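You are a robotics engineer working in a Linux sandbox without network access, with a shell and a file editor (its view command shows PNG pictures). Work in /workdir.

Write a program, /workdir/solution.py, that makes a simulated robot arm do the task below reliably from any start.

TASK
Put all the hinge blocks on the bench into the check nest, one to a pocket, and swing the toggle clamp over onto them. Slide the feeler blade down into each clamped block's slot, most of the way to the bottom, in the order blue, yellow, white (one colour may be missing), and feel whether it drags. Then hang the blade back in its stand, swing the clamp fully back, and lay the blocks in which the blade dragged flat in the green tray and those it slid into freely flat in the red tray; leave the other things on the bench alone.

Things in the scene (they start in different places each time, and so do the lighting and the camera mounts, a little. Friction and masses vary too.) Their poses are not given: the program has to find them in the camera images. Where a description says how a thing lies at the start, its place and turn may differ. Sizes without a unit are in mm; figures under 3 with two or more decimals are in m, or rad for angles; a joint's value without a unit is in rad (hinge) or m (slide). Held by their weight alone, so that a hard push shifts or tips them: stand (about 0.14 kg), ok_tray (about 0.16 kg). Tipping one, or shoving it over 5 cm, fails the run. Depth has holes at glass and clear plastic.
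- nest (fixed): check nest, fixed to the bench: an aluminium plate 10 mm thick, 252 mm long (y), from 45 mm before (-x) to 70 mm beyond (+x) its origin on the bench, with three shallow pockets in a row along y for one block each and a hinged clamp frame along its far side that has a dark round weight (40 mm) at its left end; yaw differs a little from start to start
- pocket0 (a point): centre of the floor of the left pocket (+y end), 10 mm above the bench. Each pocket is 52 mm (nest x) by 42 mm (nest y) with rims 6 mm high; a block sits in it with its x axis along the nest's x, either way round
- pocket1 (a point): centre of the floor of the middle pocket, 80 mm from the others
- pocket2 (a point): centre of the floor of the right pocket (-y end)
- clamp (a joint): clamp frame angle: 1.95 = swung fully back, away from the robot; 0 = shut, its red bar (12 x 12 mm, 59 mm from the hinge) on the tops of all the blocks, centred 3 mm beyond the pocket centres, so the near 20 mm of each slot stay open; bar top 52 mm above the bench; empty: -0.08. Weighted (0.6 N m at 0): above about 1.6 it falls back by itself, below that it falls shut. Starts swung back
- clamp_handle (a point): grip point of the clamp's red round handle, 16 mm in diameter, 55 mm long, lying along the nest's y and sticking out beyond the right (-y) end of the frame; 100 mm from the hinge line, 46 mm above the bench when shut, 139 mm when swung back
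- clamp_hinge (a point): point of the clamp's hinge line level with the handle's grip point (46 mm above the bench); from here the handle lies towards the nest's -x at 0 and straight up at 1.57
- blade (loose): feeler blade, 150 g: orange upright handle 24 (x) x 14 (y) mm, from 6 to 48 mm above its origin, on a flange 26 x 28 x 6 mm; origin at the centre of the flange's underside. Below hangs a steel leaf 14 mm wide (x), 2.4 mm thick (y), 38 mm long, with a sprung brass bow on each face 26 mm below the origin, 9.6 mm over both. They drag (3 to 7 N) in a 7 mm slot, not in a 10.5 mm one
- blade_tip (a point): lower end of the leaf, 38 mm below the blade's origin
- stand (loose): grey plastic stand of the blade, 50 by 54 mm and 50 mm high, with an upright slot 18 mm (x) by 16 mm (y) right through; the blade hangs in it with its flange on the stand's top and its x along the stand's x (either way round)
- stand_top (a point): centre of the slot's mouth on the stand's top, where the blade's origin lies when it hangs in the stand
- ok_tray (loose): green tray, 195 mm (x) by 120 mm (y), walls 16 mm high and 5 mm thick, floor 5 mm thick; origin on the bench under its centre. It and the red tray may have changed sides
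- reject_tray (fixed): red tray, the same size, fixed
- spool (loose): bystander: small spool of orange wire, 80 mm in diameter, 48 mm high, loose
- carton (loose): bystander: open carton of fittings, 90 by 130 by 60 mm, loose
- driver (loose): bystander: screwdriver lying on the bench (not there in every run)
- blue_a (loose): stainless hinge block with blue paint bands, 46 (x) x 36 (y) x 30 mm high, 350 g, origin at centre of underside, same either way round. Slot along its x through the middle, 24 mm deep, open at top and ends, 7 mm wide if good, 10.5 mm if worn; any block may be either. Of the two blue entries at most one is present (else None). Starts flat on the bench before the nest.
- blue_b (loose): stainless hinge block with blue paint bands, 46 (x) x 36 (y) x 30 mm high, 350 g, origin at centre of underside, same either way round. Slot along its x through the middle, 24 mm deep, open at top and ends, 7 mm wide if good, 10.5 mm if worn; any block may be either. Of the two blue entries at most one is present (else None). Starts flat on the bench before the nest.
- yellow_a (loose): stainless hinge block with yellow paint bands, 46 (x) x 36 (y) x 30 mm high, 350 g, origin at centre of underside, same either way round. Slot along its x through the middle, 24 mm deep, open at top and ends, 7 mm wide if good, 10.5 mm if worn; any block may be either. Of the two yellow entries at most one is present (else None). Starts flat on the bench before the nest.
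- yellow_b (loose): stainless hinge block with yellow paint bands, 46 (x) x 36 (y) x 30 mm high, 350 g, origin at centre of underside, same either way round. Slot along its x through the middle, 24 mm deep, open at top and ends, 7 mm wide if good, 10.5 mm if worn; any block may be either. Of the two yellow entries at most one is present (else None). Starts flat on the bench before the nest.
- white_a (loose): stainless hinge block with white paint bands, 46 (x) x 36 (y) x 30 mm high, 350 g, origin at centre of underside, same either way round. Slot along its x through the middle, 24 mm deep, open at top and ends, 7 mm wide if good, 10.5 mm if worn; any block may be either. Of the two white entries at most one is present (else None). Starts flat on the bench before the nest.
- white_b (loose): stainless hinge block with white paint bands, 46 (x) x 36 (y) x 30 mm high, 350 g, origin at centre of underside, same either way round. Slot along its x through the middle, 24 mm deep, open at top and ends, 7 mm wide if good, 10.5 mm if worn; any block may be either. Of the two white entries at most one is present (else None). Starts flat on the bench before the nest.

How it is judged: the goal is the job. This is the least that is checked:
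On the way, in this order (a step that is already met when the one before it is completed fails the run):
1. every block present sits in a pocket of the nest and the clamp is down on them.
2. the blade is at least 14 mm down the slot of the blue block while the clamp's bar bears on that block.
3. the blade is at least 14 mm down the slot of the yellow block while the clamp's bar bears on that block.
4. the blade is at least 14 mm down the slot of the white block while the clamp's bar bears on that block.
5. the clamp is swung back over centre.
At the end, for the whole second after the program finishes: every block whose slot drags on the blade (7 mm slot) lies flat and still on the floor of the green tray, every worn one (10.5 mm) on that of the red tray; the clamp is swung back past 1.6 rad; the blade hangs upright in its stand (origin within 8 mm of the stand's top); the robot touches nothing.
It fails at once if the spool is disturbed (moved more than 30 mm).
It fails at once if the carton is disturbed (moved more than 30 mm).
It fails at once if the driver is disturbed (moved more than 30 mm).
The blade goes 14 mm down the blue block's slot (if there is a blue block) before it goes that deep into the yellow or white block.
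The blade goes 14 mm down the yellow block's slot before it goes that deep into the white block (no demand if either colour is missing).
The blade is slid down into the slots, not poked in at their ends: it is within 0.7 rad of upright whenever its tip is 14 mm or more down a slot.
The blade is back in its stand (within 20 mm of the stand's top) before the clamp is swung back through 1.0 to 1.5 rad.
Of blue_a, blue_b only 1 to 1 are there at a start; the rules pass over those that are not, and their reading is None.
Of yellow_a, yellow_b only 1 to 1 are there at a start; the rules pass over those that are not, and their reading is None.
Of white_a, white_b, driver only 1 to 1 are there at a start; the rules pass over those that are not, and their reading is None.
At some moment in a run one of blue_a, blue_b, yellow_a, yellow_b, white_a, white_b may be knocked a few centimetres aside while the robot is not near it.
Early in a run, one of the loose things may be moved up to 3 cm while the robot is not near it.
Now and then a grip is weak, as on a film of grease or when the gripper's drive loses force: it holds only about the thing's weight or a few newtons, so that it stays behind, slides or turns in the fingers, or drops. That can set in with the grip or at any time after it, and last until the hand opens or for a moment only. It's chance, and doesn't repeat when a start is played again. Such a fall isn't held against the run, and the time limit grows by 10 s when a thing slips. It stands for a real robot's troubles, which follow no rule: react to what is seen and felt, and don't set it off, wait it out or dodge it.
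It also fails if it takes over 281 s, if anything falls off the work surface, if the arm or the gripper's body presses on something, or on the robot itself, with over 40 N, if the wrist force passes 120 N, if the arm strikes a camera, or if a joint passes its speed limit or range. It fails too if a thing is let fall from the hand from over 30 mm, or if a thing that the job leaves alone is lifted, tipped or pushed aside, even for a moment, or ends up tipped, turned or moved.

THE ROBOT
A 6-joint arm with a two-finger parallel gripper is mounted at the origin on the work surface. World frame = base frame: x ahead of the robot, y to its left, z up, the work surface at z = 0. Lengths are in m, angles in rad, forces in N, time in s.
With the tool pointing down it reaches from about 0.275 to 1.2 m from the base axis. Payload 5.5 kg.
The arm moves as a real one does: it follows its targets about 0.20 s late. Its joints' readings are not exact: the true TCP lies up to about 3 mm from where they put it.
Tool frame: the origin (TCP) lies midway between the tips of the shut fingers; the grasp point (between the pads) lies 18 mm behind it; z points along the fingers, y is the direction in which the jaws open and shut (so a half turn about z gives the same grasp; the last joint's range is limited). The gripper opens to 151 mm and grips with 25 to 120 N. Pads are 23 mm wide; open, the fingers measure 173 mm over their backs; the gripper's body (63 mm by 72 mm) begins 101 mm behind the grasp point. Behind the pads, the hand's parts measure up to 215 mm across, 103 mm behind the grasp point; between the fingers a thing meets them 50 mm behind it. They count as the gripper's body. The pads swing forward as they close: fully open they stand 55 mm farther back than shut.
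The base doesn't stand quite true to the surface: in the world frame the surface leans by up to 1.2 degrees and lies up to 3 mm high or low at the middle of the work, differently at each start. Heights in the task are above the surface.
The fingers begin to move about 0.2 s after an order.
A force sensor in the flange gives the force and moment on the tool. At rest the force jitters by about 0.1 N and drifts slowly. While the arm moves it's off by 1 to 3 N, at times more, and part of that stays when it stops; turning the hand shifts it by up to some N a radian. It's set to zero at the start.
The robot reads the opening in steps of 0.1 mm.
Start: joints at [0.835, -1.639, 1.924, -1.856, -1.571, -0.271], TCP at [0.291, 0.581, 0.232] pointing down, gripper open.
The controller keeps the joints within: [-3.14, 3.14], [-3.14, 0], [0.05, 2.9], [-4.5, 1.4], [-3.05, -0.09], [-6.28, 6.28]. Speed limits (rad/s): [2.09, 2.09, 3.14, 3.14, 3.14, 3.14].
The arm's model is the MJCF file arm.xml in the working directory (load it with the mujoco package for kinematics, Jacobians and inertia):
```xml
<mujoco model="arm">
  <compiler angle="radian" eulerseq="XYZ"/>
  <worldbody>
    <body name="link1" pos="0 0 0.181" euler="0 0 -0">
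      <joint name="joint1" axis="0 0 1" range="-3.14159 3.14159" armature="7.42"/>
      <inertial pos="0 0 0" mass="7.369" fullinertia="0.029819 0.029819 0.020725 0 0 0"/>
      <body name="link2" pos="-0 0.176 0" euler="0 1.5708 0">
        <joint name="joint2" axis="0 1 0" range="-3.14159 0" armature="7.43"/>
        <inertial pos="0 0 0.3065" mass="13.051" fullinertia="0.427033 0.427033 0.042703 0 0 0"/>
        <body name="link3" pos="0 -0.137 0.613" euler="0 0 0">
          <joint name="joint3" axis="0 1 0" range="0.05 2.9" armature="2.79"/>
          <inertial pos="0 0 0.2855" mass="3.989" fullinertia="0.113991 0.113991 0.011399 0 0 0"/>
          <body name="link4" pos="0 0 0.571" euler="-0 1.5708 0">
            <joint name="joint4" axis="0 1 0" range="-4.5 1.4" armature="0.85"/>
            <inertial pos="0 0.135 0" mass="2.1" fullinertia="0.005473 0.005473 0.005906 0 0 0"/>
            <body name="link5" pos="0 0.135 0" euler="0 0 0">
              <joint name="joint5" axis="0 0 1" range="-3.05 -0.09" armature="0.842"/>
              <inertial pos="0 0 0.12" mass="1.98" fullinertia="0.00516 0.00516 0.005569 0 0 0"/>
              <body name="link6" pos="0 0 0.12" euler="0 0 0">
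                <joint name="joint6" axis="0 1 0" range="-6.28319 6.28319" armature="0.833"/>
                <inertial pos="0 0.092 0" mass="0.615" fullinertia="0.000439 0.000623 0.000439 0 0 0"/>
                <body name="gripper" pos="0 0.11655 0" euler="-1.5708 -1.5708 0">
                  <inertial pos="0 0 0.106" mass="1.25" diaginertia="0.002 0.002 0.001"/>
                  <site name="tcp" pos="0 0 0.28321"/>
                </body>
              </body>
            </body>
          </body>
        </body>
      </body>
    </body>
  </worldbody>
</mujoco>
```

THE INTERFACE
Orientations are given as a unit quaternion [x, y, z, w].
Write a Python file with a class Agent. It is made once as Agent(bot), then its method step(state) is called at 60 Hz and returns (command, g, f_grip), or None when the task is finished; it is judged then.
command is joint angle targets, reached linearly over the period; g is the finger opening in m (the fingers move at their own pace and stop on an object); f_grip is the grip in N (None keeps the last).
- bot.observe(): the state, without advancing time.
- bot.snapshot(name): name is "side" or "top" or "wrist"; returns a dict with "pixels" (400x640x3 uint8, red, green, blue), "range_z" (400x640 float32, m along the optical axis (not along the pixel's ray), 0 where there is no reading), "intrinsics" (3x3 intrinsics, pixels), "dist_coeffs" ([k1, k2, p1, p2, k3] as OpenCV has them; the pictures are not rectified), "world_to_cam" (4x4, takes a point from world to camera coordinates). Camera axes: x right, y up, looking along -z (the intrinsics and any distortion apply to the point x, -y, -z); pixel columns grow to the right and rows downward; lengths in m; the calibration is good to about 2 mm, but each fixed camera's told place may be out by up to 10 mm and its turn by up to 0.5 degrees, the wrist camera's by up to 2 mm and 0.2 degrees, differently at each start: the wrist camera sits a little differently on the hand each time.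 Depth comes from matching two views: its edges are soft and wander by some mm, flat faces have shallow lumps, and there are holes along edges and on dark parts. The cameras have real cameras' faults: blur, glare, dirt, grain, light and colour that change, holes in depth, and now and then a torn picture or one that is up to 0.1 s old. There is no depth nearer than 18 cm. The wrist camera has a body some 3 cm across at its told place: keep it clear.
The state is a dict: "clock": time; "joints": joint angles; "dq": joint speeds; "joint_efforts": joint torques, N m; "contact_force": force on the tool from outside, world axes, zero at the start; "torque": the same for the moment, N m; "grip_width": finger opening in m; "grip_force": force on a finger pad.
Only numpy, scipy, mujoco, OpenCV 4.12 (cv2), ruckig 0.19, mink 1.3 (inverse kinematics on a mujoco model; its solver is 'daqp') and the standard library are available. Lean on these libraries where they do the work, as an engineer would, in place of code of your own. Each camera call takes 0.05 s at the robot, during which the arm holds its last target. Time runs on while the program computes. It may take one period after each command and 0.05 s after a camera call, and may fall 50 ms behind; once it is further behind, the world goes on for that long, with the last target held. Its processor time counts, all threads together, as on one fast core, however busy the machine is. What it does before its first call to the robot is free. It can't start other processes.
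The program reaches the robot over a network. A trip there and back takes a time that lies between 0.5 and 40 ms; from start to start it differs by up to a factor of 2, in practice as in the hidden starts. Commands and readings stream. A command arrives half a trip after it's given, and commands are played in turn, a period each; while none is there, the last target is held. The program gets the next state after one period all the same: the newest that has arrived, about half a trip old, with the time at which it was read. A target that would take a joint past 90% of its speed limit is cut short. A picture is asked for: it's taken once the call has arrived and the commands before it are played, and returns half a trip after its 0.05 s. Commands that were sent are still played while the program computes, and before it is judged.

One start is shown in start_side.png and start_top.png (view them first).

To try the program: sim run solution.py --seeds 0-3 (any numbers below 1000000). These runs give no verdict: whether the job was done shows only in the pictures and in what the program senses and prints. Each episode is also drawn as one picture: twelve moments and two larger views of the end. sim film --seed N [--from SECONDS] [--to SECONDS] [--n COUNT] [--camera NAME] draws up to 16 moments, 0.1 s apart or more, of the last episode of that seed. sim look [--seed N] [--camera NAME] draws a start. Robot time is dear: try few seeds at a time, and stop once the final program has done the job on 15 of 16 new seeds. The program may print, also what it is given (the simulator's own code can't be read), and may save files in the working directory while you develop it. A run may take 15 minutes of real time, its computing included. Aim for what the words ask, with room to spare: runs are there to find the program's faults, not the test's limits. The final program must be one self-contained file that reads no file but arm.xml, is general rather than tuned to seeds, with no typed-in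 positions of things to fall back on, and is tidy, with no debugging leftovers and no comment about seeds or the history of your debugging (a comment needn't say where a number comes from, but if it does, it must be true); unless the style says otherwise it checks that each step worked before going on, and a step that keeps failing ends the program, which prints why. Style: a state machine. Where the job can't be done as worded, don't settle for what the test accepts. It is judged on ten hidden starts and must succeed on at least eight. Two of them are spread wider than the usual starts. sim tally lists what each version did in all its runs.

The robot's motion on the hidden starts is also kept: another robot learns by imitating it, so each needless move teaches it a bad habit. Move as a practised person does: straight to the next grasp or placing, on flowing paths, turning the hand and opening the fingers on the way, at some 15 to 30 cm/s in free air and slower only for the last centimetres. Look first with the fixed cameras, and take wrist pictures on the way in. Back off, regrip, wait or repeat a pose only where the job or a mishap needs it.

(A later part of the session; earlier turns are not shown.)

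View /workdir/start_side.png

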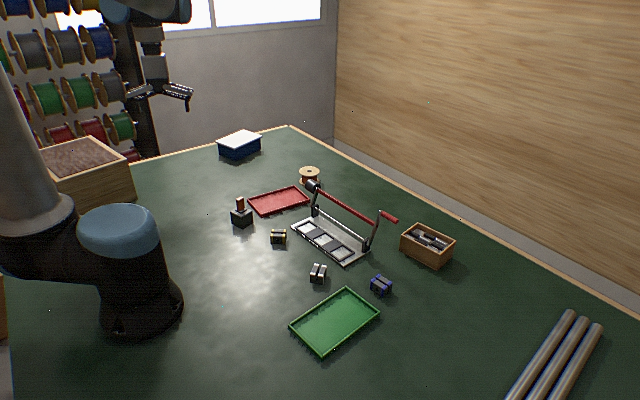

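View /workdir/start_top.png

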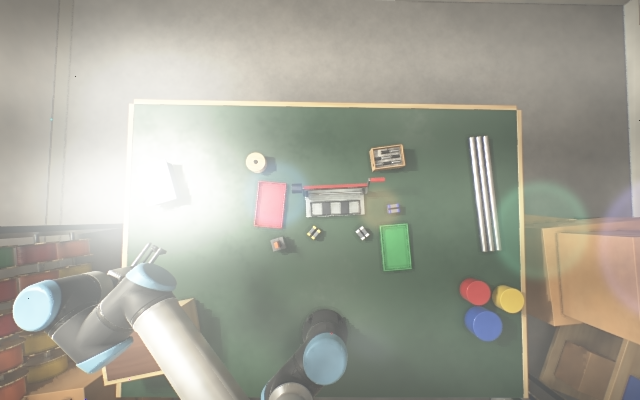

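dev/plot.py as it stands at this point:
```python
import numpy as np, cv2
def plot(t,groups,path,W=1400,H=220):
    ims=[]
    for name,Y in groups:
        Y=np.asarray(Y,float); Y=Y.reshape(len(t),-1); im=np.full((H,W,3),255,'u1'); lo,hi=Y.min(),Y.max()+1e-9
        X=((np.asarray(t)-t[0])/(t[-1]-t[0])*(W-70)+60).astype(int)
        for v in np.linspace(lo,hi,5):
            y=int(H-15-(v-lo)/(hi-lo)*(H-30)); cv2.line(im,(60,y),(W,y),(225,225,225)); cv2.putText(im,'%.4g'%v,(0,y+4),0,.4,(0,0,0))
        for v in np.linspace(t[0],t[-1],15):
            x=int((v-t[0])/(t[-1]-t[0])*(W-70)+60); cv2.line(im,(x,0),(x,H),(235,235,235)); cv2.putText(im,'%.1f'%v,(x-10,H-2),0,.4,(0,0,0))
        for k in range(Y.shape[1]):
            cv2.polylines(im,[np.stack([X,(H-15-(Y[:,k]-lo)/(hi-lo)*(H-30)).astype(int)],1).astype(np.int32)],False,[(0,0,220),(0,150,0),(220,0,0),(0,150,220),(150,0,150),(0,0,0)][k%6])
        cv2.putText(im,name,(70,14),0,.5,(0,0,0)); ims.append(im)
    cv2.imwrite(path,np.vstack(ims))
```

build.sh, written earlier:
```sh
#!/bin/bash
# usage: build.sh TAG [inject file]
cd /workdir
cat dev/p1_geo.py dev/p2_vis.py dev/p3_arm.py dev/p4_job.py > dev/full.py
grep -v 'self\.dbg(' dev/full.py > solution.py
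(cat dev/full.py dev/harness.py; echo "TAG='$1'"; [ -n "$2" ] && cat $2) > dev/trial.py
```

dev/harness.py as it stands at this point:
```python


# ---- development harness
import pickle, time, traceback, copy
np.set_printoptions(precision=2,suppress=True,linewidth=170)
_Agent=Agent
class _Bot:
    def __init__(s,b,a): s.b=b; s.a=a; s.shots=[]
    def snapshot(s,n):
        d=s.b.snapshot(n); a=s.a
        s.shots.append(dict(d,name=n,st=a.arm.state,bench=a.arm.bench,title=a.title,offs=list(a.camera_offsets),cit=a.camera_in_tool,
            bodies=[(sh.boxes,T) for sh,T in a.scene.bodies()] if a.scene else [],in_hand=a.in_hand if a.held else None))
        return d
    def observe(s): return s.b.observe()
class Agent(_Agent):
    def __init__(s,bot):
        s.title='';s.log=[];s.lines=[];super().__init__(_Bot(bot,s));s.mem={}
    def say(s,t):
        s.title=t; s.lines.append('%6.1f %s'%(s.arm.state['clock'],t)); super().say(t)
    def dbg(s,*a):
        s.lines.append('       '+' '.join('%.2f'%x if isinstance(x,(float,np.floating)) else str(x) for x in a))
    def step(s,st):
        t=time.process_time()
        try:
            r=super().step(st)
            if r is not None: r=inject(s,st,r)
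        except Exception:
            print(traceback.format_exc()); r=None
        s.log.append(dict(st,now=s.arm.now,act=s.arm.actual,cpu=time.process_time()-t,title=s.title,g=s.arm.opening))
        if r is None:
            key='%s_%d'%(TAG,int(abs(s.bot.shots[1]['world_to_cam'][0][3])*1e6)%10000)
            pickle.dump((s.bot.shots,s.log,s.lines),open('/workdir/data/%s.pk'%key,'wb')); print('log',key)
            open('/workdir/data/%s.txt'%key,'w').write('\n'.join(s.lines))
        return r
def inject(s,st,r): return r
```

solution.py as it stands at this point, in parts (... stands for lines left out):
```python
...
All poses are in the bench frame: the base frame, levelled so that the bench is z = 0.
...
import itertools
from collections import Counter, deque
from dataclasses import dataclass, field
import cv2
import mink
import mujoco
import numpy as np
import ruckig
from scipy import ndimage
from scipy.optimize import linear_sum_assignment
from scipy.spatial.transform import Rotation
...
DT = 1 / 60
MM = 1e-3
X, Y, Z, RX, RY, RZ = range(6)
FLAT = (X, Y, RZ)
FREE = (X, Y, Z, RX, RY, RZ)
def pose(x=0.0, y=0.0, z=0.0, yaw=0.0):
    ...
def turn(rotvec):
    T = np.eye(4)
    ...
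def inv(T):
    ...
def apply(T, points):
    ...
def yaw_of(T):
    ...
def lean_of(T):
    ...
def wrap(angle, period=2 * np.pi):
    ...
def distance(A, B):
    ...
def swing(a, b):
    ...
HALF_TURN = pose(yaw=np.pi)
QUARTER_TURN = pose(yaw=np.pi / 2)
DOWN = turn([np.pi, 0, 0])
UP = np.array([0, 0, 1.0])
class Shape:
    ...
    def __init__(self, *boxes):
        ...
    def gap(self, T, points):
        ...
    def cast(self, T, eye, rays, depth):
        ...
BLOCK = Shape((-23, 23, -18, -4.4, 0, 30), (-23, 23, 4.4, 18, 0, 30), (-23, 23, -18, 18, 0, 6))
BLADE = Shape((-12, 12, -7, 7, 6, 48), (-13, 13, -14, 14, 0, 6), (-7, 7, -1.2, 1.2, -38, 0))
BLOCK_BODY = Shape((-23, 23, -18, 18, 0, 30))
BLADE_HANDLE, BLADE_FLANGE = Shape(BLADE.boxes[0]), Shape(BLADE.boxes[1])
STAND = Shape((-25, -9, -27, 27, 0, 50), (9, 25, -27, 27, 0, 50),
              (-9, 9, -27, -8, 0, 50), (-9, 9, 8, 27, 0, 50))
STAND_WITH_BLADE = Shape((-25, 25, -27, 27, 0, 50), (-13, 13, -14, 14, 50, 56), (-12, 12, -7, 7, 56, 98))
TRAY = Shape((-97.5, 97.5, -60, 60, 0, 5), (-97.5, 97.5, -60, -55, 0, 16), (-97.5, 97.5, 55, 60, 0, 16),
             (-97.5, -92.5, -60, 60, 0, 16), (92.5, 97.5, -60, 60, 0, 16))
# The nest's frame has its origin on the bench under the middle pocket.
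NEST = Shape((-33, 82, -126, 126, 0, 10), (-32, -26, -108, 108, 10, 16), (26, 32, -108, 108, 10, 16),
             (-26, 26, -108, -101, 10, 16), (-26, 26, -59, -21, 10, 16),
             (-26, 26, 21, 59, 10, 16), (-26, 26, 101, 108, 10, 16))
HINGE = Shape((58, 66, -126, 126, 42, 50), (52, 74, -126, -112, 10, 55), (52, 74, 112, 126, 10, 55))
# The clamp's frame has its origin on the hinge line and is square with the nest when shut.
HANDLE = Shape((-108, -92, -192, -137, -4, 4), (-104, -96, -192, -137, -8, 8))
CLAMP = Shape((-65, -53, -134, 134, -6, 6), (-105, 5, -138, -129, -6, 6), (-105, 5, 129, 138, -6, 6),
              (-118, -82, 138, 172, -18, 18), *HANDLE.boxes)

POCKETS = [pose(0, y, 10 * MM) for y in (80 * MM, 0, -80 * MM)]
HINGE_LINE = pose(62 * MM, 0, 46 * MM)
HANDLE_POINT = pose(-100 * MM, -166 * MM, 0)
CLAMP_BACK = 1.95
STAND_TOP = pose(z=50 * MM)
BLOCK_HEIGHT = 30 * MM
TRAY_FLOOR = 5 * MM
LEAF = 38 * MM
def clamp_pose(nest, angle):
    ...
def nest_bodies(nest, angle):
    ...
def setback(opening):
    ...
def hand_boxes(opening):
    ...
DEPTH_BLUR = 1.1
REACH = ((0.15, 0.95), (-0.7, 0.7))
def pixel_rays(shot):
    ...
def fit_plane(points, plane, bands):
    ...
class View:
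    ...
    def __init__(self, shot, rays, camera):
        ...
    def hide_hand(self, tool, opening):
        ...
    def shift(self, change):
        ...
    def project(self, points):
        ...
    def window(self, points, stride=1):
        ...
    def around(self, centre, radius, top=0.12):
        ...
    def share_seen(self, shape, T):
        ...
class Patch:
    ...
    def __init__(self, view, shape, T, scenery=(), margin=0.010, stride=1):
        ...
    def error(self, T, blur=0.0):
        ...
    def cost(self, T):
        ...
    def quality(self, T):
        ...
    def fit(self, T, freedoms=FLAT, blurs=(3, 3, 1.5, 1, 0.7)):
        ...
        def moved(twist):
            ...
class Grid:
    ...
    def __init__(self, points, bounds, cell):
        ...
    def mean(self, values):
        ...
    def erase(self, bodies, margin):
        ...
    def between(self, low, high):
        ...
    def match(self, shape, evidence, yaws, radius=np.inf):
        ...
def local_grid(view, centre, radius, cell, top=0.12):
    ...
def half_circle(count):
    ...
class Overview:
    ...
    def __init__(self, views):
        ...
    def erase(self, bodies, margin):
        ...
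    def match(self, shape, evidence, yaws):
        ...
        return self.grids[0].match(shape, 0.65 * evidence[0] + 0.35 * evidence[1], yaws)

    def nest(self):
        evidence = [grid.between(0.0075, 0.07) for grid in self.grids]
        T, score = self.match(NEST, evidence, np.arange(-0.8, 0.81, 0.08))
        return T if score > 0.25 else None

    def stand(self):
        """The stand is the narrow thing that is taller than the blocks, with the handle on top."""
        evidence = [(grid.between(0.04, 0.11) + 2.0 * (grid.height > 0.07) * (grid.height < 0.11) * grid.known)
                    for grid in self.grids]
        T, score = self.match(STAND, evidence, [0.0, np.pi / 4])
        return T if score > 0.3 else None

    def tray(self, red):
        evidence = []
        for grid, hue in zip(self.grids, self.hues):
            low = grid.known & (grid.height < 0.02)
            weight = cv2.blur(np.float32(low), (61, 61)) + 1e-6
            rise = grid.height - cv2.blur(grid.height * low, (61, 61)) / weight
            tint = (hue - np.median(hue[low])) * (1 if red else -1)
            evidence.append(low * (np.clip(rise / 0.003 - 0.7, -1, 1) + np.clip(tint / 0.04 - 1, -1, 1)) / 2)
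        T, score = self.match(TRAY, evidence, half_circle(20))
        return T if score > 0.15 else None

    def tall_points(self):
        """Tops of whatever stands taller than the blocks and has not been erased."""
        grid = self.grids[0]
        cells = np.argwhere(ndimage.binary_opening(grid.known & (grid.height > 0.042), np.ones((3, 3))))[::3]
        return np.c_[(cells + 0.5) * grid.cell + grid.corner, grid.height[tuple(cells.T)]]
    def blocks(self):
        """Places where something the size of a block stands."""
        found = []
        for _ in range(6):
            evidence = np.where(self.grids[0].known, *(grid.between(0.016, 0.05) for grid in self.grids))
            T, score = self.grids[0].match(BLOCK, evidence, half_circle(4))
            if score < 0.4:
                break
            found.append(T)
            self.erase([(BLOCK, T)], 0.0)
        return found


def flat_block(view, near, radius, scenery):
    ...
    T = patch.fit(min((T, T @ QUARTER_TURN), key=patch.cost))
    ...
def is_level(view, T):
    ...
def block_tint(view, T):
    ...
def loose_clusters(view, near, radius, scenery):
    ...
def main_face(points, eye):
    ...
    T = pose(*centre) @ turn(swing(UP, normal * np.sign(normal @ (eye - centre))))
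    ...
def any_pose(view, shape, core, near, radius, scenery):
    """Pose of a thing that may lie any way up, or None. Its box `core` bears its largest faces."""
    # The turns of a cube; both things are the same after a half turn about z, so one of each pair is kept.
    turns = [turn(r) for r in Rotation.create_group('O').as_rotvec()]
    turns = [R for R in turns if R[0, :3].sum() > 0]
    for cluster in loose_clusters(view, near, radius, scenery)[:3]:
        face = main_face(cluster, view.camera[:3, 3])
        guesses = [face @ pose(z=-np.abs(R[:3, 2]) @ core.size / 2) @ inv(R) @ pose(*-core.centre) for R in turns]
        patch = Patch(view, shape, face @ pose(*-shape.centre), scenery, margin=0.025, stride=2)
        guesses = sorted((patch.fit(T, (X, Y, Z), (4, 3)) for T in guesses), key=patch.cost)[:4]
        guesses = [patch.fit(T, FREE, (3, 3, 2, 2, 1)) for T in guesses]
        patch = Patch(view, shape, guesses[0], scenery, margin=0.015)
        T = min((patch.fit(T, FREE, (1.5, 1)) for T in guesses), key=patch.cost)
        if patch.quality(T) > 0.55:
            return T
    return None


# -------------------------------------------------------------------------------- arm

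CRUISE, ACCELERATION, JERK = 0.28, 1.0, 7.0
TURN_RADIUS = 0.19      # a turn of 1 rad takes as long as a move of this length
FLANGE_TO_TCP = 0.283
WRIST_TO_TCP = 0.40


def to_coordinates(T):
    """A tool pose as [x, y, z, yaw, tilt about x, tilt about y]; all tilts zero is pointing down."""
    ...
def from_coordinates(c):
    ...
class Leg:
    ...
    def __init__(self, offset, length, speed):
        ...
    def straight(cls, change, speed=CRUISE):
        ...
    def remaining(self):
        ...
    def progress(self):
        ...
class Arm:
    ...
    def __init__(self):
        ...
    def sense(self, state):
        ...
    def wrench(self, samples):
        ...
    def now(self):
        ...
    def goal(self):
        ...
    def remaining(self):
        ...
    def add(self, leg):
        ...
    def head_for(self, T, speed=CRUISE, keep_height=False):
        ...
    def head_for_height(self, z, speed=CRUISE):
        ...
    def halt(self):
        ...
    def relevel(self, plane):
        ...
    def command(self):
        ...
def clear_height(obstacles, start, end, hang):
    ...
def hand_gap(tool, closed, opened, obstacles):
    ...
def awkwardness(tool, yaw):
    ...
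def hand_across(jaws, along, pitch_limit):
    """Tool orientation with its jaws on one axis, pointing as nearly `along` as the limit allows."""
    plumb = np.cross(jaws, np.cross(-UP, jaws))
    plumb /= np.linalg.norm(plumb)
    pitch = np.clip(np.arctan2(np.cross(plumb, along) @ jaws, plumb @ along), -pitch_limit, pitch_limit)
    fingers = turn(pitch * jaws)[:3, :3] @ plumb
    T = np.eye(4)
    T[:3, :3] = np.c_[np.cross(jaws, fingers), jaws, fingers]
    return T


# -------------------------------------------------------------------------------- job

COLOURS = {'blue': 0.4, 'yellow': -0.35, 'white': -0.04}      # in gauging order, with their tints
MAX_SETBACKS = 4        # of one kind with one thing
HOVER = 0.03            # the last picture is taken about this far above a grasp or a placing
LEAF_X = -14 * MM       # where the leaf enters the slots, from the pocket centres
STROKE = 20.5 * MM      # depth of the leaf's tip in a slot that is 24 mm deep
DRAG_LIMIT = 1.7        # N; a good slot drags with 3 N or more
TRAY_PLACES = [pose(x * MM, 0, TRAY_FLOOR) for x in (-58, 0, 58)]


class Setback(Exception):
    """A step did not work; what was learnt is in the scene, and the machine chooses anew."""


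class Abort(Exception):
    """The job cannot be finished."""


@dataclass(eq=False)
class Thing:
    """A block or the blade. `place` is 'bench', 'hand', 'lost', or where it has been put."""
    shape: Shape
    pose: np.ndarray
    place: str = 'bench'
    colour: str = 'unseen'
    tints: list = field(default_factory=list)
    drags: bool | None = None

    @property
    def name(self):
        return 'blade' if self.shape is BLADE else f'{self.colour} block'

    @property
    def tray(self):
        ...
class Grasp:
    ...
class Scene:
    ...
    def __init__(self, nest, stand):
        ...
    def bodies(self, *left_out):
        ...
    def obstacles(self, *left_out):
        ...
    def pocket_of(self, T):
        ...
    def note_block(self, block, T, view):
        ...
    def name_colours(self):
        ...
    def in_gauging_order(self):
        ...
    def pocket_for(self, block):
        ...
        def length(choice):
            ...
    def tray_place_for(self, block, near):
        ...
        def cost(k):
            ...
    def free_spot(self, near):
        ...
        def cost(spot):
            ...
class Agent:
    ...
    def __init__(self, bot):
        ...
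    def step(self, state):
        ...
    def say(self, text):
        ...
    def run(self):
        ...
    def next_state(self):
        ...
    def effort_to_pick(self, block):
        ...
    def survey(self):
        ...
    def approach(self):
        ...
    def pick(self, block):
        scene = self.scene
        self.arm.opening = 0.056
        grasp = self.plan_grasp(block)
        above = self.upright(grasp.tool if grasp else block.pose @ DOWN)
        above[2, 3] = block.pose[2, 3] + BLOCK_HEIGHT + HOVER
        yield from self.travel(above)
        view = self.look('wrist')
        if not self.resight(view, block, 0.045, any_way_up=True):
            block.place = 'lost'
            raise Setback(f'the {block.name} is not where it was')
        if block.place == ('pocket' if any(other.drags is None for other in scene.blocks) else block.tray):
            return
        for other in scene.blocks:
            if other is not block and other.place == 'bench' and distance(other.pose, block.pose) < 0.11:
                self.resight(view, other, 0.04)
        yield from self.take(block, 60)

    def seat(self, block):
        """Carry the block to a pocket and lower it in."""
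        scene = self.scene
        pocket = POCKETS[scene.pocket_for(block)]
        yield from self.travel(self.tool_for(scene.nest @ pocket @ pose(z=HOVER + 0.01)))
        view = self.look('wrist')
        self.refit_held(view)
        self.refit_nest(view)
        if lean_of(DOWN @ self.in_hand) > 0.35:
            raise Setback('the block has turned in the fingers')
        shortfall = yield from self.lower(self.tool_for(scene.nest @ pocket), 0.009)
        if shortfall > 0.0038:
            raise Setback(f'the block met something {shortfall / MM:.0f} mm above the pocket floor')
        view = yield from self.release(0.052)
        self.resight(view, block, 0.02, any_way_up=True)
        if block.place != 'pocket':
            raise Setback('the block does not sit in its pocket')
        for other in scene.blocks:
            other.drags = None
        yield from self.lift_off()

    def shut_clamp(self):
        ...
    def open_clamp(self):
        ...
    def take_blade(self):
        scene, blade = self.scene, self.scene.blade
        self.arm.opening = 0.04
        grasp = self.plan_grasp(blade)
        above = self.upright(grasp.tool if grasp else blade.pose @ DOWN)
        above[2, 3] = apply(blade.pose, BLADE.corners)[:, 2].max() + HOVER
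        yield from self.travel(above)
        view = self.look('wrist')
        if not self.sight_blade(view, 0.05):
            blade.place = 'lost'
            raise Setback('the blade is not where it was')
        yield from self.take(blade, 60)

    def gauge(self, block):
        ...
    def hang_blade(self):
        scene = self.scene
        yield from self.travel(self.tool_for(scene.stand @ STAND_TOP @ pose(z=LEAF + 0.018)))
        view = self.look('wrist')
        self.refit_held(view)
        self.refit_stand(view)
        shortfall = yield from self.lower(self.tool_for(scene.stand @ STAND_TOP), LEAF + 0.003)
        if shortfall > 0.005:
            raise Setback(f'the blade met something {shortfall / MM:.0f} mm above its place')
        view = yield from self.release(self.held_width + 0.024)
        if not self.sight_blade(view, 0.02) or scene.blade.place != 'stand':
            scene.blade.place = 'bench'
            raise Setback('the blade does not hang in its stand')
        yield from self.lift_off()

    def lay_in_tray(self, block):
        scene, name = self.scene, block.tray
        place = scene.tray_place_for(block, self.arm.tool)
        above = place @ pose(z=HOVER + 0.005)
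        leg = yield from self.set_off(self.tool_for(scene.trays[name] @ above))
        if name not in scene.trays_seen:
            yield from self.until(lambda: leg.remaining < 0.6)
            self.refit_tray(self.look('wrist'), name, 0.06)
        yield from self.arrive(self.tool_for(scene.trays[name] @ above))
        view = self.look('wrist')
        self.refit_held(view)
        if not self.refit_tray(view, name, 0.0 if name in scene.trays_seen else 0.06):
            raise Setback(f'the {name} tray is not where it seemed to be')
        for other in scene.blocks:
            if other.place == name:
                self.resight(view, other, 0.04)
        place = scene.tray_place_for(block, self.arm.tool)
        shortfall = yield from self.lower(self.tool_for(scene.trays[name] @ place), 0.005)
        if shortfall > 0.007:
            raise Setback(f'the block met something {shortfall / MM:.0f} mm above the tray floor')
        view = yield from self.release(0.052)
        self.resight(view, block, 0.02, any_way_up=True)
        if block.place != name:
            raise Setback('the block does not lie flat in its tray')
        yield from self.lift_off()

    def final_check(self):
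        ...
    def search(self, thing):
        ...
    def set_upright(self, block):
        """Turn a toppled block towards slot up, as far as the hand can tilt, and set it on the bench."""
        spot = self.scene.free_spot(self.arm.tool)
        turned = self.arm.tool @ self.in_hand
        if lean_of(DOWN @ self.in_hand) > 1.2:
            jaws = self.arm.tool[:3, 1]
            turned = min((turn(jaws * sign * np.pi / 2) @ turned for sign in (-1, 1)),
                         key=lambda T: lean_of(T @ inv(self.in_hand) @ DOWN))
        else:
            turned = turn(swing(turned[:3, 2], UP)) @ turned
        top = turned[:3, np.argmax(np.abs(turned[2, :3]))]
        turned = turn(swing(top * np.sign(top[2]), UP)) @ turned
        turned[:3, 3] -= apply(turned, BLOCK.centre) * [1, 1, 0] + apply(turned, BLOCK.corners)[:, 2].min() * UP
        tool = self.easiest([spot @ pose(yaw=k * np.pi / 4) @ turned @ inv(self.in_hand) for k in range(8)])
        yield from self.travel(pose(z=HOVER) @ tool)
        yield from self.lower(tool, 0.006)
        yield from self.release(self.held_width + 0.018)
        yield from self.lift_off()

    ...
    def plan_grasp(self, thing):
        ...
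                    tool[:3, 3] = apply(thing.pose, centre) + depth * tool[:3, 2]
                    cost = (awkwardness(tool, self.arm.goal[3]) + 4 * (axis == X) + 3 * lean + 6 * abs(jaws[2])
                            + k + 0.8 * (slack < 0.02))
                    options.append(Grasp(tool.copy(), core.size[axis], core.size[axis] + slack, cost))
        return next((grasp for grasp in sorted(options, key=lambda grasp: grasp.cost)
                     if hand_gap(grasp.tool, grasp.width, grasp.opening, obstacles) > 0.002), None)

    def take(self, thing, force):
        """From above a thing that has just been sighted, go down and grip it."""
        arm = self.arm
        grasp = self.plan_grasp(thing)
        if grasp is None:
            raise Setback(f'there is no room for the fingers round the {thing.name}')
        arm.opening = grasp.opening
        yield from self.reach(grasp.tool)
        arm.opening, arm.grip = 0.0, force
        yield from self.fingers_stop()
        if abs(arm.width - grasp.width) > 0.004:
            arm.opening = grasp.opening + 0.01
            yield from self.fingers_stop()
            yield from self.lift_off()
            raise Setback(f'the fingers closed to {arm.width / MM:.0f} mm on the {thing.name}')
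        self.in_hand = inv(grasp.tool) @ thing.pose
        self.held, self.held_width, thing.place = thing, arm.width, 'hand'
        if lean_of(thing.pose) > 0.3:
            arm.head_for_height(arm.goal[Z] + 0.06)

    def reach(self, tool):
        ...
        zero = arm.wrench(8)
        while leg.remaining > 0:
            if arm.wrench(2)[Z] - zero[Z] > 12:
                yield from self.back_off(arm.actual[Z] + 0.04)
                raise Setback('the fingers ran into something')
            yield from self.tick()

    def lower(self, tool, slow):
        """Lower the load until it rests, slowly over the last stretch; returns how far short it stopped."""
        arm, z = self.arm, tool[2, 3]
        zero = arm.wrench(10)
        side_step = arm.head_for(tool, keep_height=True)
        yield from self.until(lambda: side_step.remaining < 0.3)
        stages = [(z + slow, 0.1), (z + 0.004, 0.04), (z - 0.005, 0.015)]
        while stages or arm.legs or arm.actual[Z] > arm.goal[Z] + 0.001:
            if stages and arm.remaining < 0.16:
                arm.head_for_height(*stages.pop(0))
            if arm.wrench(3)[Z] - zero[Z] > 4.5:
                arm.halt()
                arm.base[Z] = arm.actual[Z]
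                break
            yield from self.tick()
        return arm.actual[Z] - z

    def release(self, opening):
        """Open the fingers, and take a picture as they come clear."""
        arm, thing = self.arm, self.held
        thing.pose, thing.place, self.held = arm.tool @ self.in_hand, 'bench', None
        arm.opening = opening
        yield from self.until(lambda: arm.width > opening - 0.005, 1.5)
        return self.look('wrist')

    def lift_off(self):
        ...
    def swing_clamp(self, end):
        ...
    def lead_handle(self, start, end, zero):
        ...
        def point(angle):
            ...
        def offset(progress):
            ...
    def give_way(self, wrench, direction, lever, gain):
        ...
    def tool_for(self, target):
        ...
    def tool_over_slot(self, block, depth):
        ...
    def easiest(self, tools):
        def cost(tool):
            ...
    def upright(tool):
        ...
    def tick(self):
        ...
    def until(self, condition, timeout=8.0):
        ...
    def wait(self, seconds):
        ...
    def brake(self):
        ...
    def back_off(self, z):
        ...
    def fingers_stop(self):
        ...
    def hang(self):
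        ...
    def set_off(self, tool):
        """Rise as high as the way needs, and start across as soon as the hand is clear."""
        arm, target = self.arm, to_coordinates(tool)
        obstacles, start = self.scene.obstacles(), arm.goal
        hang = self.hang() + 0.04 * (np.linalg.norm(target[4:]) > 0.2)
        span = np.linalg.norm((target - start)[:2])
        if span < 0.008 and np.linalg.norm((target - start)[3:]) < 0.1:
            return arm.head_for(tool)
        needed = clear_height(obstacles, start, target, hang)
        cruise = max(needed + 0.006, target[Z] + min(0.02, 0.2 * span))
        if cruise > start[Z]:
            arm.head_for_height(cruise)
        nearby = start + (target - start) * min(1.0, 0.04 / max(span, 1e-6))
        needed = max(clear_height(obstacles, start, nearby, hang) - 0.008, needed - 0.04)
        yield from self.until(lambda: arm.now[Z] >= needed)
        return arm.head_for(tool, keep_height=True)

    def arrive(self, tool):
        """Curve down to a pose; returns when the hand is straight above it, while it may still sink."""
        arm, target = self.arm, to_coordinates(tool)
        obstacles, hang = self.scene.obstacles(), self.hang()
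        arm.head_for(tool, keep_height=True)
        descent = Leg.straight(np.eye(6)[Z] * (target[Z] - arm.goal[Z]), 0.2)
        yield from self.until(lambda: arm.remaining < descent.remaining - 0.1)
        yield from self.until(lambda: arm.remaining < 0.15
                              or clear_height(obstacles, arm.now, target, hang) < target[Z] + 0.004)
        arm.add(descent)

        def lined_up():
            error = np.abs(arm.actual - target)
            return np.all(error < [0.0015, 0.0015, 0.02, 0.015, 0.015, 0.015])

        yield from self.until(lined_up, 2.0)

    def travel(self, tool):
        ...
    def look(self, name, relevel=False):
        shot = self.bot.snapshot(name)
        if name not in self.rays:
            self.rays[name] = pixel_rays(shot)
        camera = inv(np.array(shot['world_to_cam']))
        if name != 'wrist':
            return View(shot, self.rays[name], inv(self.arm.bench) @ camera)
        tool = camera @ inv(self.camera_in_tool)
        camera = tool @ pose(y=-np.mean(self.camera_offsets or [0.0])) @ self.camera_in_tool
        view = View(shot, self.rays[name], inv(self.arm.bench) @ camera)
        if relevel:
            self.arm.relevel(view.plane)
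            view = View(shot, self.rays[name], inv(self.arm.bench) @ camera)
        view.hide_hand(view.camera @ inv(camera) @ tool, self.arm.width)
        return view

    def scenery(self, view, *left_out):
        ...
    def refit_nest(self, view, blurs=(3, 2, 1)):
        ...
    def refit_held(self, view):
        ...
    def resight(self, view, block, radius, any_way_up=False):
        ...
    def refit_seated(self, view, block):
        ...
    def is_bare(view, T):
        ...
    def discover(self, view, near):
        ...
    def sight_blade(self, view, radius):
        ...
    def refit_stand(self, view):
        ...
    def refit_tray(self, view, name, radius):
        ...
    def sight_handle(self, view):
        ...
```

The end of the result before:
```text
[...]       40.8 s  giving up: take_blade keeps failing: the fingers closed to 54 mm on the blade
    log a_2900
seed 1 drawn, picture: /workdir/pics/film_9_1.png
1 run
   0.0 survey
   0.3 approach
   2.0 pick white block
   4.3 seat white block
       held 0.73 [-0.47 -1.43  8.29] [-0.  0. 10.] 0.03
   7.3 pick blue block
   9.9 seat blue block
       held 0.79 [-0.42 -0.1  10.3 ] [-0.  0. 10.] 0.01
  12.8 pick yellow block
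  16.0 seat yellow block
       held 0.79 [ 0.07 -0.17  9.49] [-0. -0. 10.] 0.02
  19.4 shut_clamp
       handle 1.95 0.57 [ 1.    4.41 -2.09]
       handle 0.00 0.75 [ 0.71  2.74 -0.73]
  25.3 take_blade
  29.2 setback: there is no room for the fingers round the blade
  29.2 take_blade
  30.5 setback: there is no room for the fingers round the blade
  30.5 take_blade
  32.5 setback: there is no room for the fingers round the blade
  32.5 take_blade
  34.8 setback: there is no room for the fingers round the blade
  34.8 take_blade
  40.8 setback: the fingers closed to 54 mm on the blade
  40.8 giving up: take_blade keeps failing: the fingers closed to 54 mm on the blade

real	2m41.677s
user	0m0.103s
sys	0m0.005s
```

```bash
cd /workdir; cat > dev/an.py <<'E'
import pickle,glob,sys,time
exec(open('/workdir/dev/full.py').read())
from plot import plot
np.set_printoptions(precision=2,suppress=True,linewidth=170)
def load(k): return pickle.load(open('/workdir/data/%s.pk'%k,'rb'))
RR={}
def mk(s):
    if s['name'] not in RR:RR[s['name']]=pixel_rays(s)
    cam=inv(s['world_to_cam'])
    if s['name']!='wrist': return View(s,RR[s['name']],inv(s['bench'])@cam)
    tool=cam@inv(s['cit']);cam=tool@pose(y=-np.mean(s['offs'] or [0]))@s['cit']
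    v=View(s,RR['wrist'],inv(s['bench'])@cam);v.hide_hand(v.camera@inv(cam)@tool,s['st']['grip_width']);return v
def show(v,bodies=(),top=.1):
    c=cv2.applyColorMap(np.clip((v.points[...,2]+.005)/top*255,0,255).astype('u1'),cv2.COLORMAP_TURBO);c[~v.valid]=0
    g=v.rgb[...,::-1].copy()
    for bx,T in bodies:
        sh=bx if isinstance(bx,Shape) else Shape(*bx)
        for lo,hi in zip(sh.low,sh.high):
            P=v.project(apply(T,list(itertools.product(*zip(lo,hi)))))
            if abs(P).max()>3000: continue
            for a in range(8):
                for b in (1,2,4):
                    if not a&b: cv2.line(g,tuple((P[a]*16).astype(int)),tuple((P[a|b]*16).astype(int)),(255,0,255),1,cv2.LINE_AA,4)
    return np.hstack([g,c])
def curves(log,t0,t1,path):
    L=[l for l in log if t0<=l['clock']<=t1];t=np.array([l['clock'] for l in L]);A=np.array([l['act'] for l in L])
    sp=np.linalg.norm(np.gradient(A[:,:3],axis=0),axis=1)/np.maximum(np.gradient(t),.01)
    plot(t,[('z',np.c_[A[:,2],[l['now'][2] for l in L]]),('speed',sp),('F',[l['contact_force'] for l in L]),('M',[l['torque'] for l in L]),('w,gf/1000',[(l['grip_width'],l['grip_force']/1000) for l in L]),('cpu',[l['cpu'] for l in L])],path,H=190)
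if __name__=='__main__':
    shots,log,lines=load(sys.argv[1])
    if sys.argv[2]=='c': curves(log,float(sys.argv[3]),float(sys.argv[4]),'/workdir/pics/b.png')
    elif sys.argv[2]=='l':
        for i,s in enumerate(shots): print(i,s['name'],'%.1f'%s['st']['clock'],s['title'])
    else:
        ims=[]
        for i in map(int,sys.argv[3:]):
            s=shots[i];v=mk(s);ims.append(show(v,s['bodies']))
        cv2.imwrite('/workdir/pics/a.png',np.vstack(ims))
E
python dev/an.py a_2900 l; python dev/an.py a_2900 s 5 13 14 15;python dev/an.py a_2900 c 0 30
```

View /workdir/pics/a.png

View /workdir/pics/b.png

```text
0 wrist 0.0 survey
1 top 0.0 survey
2 side 0.0 survey
3 wrist 1.7 approach
4 wrist 3.1 pick white block
5 wrist 5.8 seat white block
6 wrist 7.3 seat white block
7 wrist 8.7 pick blue block
8 wrist 11.3 seat blue block
9 wrist 12.8 seat blue block
10 wrist 14.8 pick yellow block
11 wrist 18.0 seat yellow block
12 wrist 19.4 seat yellow block
13 wrist 21.7 shut_clamp
14 wrist 25.3 shut_clamp
15 wrist 29.2 take_blade
16 wrist 30.5 take_blade
17 wrist 32.5 take_blade
18 wrist 34.8 take_blade
19 wrist 35.7 take_blade
```

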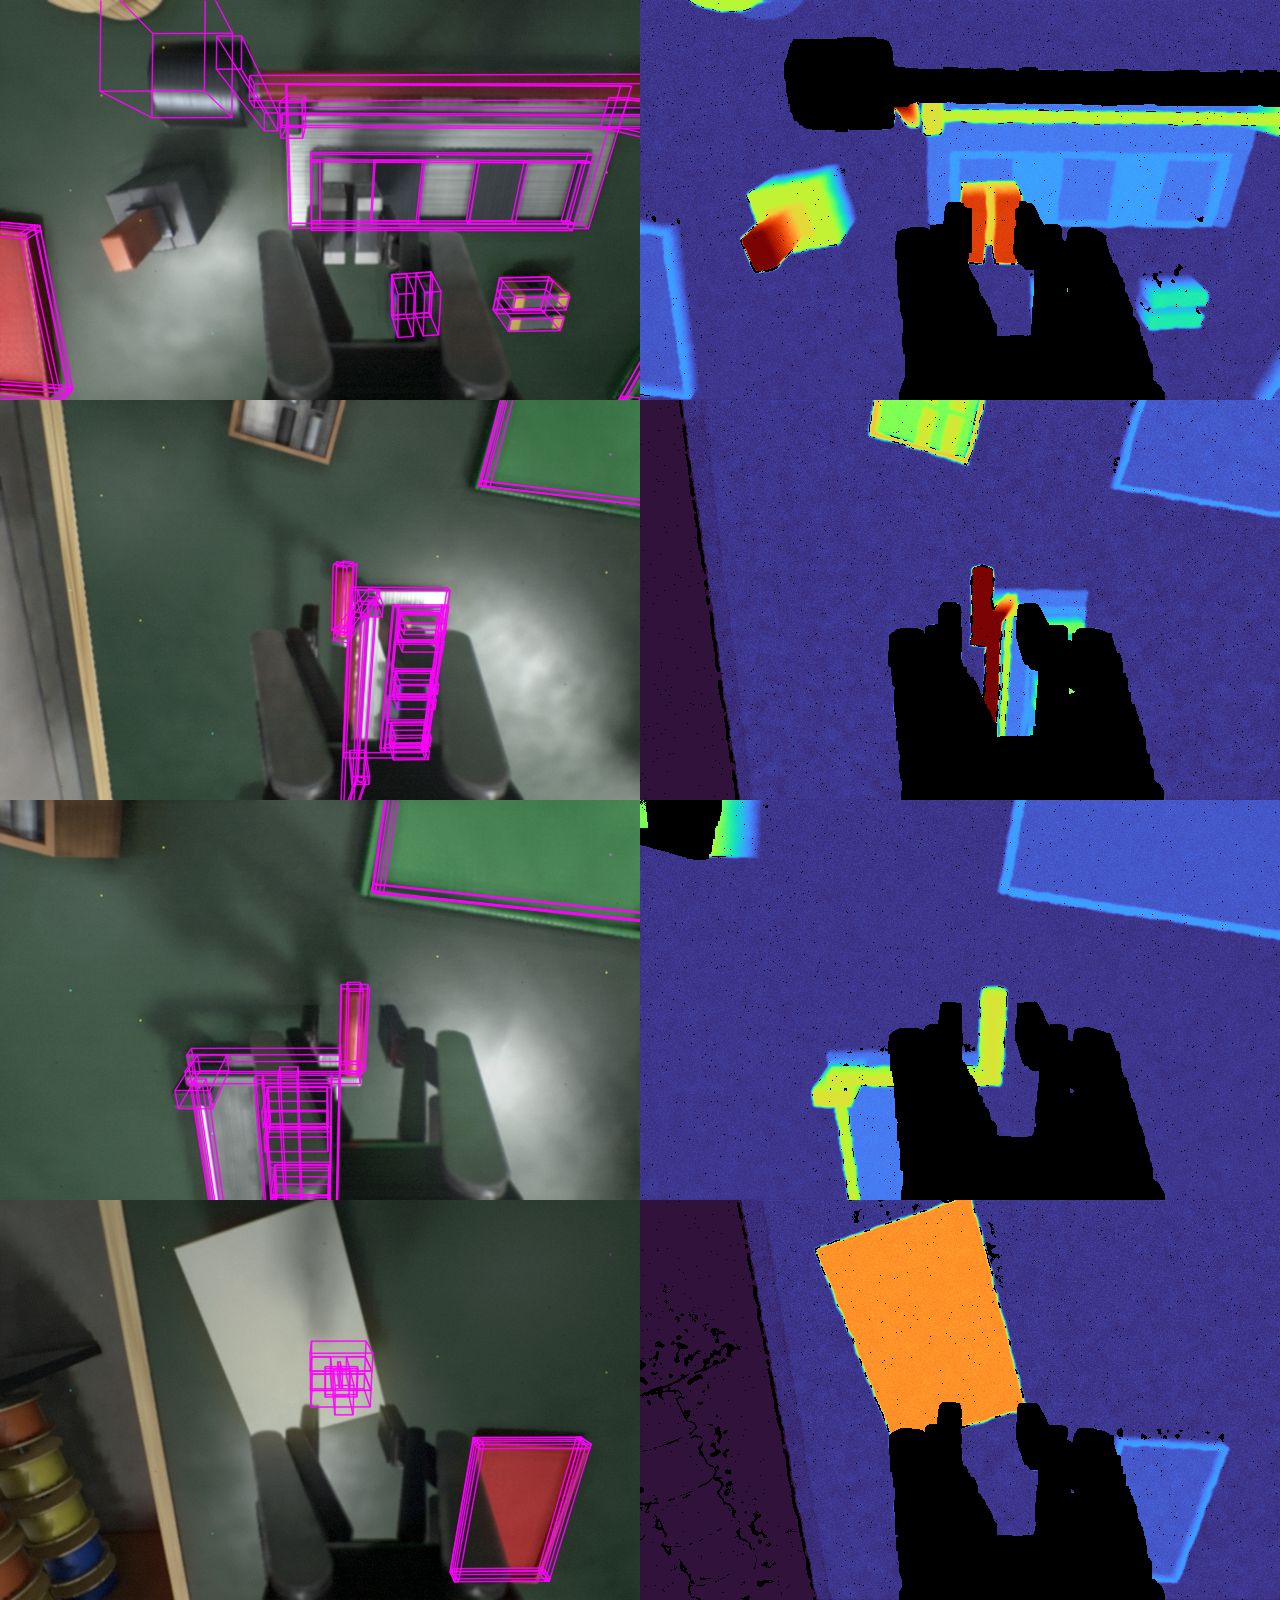

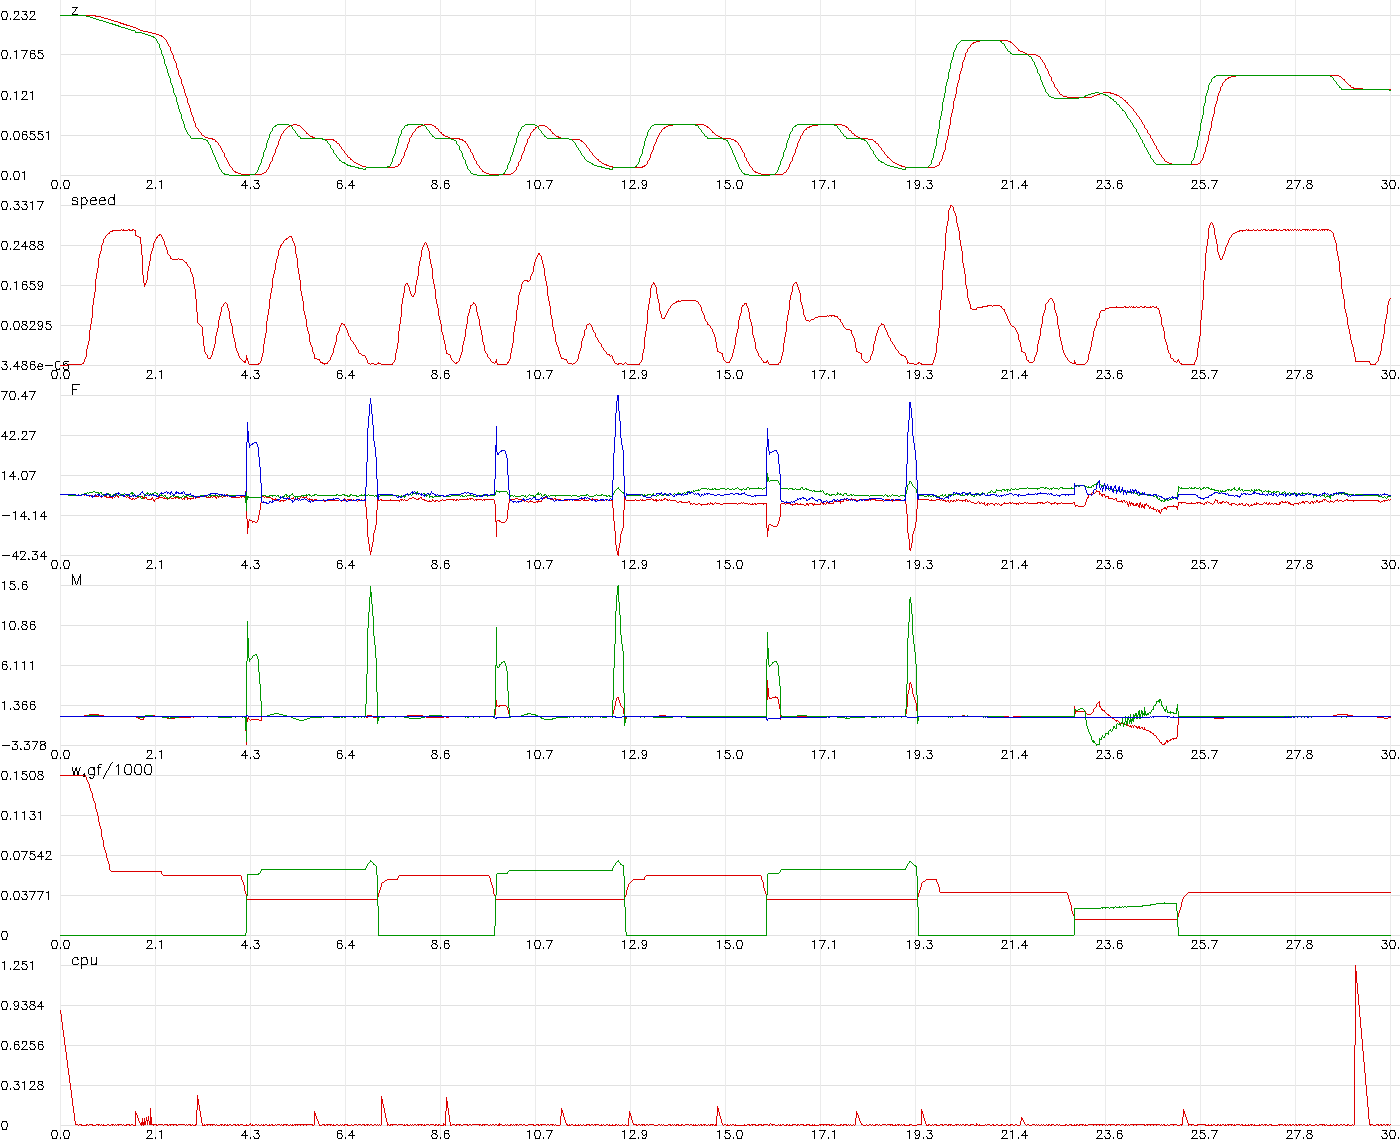

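```bash
cd /workdir; cat > dev/ed.py <<'E'
import glob
def rep(a,b,n=1):
    hits=[f for f in sorted(glob.glob('/workdir/dev/p[1-4]_*.py')) if a in open(f).read()]
    assert len(hits)==1,(len(hits),a)
    s=open(hits[0]).read(); assert n==0 or s.count(a)==n,(s.count(a),a)
    open(hits[0],'w').write(s.replace(a,b))
def between(a,z,b):
    hits=[f for f in sorted(glob.glob('/workdir/dev/p[1-4]_*.py')) if a in open(f).read()]
    assert len(hits)==1,(len(hits),a)
    s=open(hits[0]).read(); i=s.index(a); j=s.index(z,i+1) if z else len(s)
    open(hits[0],'w').write(s[:i]+b+s[j:])
E
cd dev; python - <<'E'
from ed import *
between('    def stand(self):','    def tray(self','''    def stand(self):
        """The stand is the narrow thing, taller than the blocks, with the blade's handle on top."""
        best = None, 0.0
        for grid, trust in zip(self.grids, (1.0, 0.5)):
            tall = ndimage.binary_closing(grid.known & (grid.height > 0.036), np.ones((2, 2)))
            labels, count = ndimage.label(tall)
            for k in range(1, count + 1):
                cells = np.argwhere(labels == k)
                heights = grid.height[tuple(cells.T)]
                area = len(cells) * grid.cell ** 2 / STAND.size[:2].prod()
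                if np.ptp(cells, axis=0).max() * grid.cell > 0.1 or not 0.06 < heights.max() < 0.115:
                    continue
                score = trust * min(area, 1 / area) * (0.4 < np.median(heights) / 0.1 < 0.66)
                if score > max(best[1], 0.15):
                    best = pose(*(cells.mean(0) + 0.5) * grid.cell + grid.corner), score
        return best[0]

''')
rep('''            found.append(T)
            self.erase([(BLOCK, T)], 0.0)''','''            if all(distance(T, other) > 0.036 for other in found):
                found.append(T)
            self.erase([(BLOCK_BODY, T)], 0.006)''')
rep("for _ in range(6):","for _ in range(8):")
rep('''    for cluster in loose_clusters(view, near, radius, scenery)[:3]:
''','''    clusters = [cluster for cluster in loose_clusters(view, near, radius, scenery)
                if np.ptp(cluster, axis=0).max() < np.linalg.norm(shape.size) + 0.01]
    for cluster in clusters[:3]:
''')
rep("if patch.quality(T) > 0.55:\n            return T","if patch.quality(T) > 0.55 and np.mean(shape.gap(T, cluster) < 0.004) > 0.7:\n            return T")
rep("HANDLE = Shape((-108, -92, -192, -137, -4, 4), (-104, -96, -192, -137, -8, 8))","HANDLE = Shape((-108, -92, -190, -135, -4, 4), (-104, -96, -190, -135, -8, 8))")
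rep("(-65, -53, -134, 134, -6, 6), (-105, 5, -138, -129, -6, 6), (-105, 5, 129, 138, -6, 6),\n              (-118, -82, 138, 172, -18, 18)","(-65, -53, -134, 134, -6, 6), (-106, 6, -135, -127, -6, 6), (-65, 6, 127, 135, -6, 6),\n              (-90, -45, 135, 178, -19, 19)")
rep("-166 * MM","-163 * MM")
rep("TURN_RADIUS = 0.19 ","TURN_RADIUS = 0.15 ")
rep("self.take(block, 60)","self.take(block)");rep("self.take(blade, 60)","self.take(blade)");rep("def take(self, thing, force)","def take(self, thing)")
rep("arm.opening, arm.grip = 0.0, force","arm.opening, arm.grip = 0.0, GRIP")
rep("HOVER = 0.03            # the last picture is taken about this far above a grasp or a placing","GRIP = 35               # N; the pads slide well before a jam could overload the wrist\nHOVER = 0.018           # the hand sinks to this height over a thing while the last picture is taken")
between('    def lower(self','    def release','''    def lower(self, tool, edge):
        """Lower the load to just above its place, slowly past an edge this far above it.

        Returns how far above the place it stopped.
        """
        arm, z = self.arm, tool[2, 3]
        zero = arm.wrench(12)
        side_step = arm.head_for(tool, keep_height=True)
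        yield from self.until(lambda: side_step.remaining < 0.3)
        stages = [(z + edge + 0.003, 0.1), (z + edge - 0.003, 0.025), (z + 0.001, 0.08)]
        if edge < 0.01:
            stages[1:] = [(z + 0.001, 0.022)]
        while stages or arm.legs or arm.actual[Z] > arm.goal[Z] + 0.002:
            if stages and arm.remaining < 0.17:
                arm.head_for_height(*stages.pop(0))
            if arm.wrench(2)[Z] - zero[Z] > 7:
                arm.halt()
                arm.base[Z] = arm.actual[Z] + 0.0005
                break
            yield from self.tick()
        self.dbg('lower', (arm.actual[Z] - z) / MM, (arm.goal[Z] - z) / MM)
        return arm.goal[Z] - z

''')
rep("self.tool_for(scene.nest @ pocket), 0.009)","self.tool_for(scene.nest @ pocket), 0.006)")
rep("LEAF + 0.003)","LEAF)")
rep("scene.trays[name] @ place), 0.005)","scene.trays[name] @ place), 0.003)")
rep("yield from self.lower(tool, 0.006)","yield from self.lower(tool, 0.004)")
rep("pose(z=HOVER + 0.01)))","pose(z=HOVER + 0.006)))")
rep("above = place @ pose(z=HOVER + 0.005)","above = place @ pose(z=HOVER + 0.011)")
rep("pose(z=LEAF + 0.018)","pose(z=LEAF + HOVER)")
rep("target[Z] + min(0.02, 0.2 * span))","target[Z] + min(0.03, 0.3 * span))")
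between("        descent = Leg.straight(","        def lined_up",'''        drop = target[Z] - arm.goal[Z]
        descent = Leg.straight(np.eye(6)[Z] * drop, np.clip(abs(drop) / 0.6, 0.01, 0.22))
        yield from self.until(lambda: arm.remaining < max(descent.remaining - 0.35, 0.1))
        yield from self.until(lambda: arm.remaining < 0.2
                              or clear_height(obstacles, arm.now, target, hang) < target[Z] + 0.012)
        arm.add(descent)

''')
rep("[0.0015, 0.0015, 0.02, 0.015, 0.015, 0.015]","[0.002, 0.002, 0.03, 0.03, 0.02, 0.02]")
rep("is straight above it, while it may still sink","is straight above it and still sinking")
rep('''        if relevel:
            self.arm.relevel(view.plane)
            view = View(shot, self.rays[name], inv(self.arm.bench) @ camera)
''','''        self.dbg('plane', view.plane / MM, view.plane @ [*self.arm.actual[:2], 1] / MM,
                 (inv(self.arm.bench) @ tool - self.arm.tool)[:3, 3] / MM)
        if relevel:
            self.arm.relevel(view.plane)
            view = View(shot, self.rays[name], inv(self.arm.bench) @ camera)
        else:
            self.arm.relevel([0, 0, np.clip(view.plane @ [*self.arm.actual[:2], 1], -0.002, 0.002)])
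''')
E
cd ..; cat > dev/t3.py <<'E'
from an import *
def fm(T): return 'None' if T is None else '(%.0f %.0f %.0f)'%(T[0,3]*1e3,T[1,3]*1e3,np.degrees(wrap(yaw_of(T),np.pi)))
for f in sorted(glob.glob('data/*.pk')):
    D=pickle.load(open(f,'rb'))
    if isinstance(D,dict): continue
    sh=[dict(s,bench=np.eye(4)) for s in D[0][:3] if s['name']!='wrist']
    o=Overview([mk(s) for s in sh]);sc=[];om=Grid.match
    def mm(*a):
        r=om(*a);sc.append(round(r[1],2));return r
    Grid.match=mm
    nest=o.nest();o.erase(nest_bodies(nest,1.95),.012);st=o.stand();o.erase([(STAND,st)],.006)
    print(f[5:12],fm(nest),'st',fm(st),fm(o.tray(False)),fm(o.tray(True)),[fm(T) for T in o.blocks() if (inv(nest) @ T)[0, 3] < 0.08],sc);Grid.match=om
E
dev/build.sh b; export OPENBLAS_NUM_THREADS=1; python dev/t3.py;  time sim run dev/trial.py --seeds 1-2 | grep -v '^ *[0-9.]* s '; tail -n 200 data/b_*.txt
```

```text
a_2900. (565 63 5) st (529 280 0) (444 -244 0) (396 464 0) ['(394 145 -45)', '(468 -40 -90)', '(456 68 -90)'] [0.57, 0.52, 0.49, 0.61, 0.54, 0.53, 0.43, 0.43, 0.44, 0.4]
c1_1799 (570 62 -0) st (391 198 0) (402 386 0) (390 -418 0) ['(474 -10 -90)', '(423 -148 -45)', '(530 -160 -45)'] [0.55, 0.59, 0.56, 0.62, 0.61, 0.55, 0.45, 0.39]
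c1_1799 (574 -44 -9) st (382 224 0) (540 314 0) (360 -442 0) ['(470 -67 -45)', '(453 26 -45)', '(582 134 -90)', '(696 296 -90)'] [0.61, 0.49, 0.62, 0.68, 0.63, 0.53, 0.4, 0.4, 0.42, 0.38]
c1_1799 (565 63 5) st (530 278 0) (450 -244 0) (396 464 0) ['(394 145 -45)', '(468 -40 -90)', '(450 68 -90)'] [0.57, 0.55, 0.53, 0.65, 0.52, 0.47, 0.43, 0.41, 0.39]
c1_1799 (630 8 -5) st (469 260 0) (414 -334 0) (414 440 0) ['(508 -20 -45)', '(445 -67 -45)', '(479 -211 -45)'] [0.53, 0.59, 0.5, 0.63, 0.63, 0.61, 0.37]
c1_1799 (591 -103 -5) st (440 209 0) (474 384 9) (486 -430 0) ['(480 -178 -90)', '(510 -16 -90)'] [0.54, 0.52, 0.55, 0.69, 0.48, 0.45, 0.41, 0.4]
seed 1: stopped at 52.63 s: the force at the wrist passed 120 N (52.63 s)
  peaks (forces smoothed over 0.04 s; joint_speed as a share of its limit): {'wrist_N': 120.86, 'joint_speed': 0.57}
  printed:
seed 2: stopped at 49.16 s: the force at the wrist passed 120 N (49.16 s, 0.07 s of it while the program computed)
  peaks (forces smoothed over 0.04 s; joint_speed as a share of its limit): {'wrist_N': 120.76, 'joint_speed': 0.69}
  printed:
seed 1 drawn, picture: /workdir/pics/film_11_1.png
seed 2 drawn, picture: /workdir/pics/film_11_2.png
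2 run

real	2m10.814s
user	0m0.043s
sys	0m0.021s
tail: cannot open 'data/b_*.txt' for reading: No such file or directory
```

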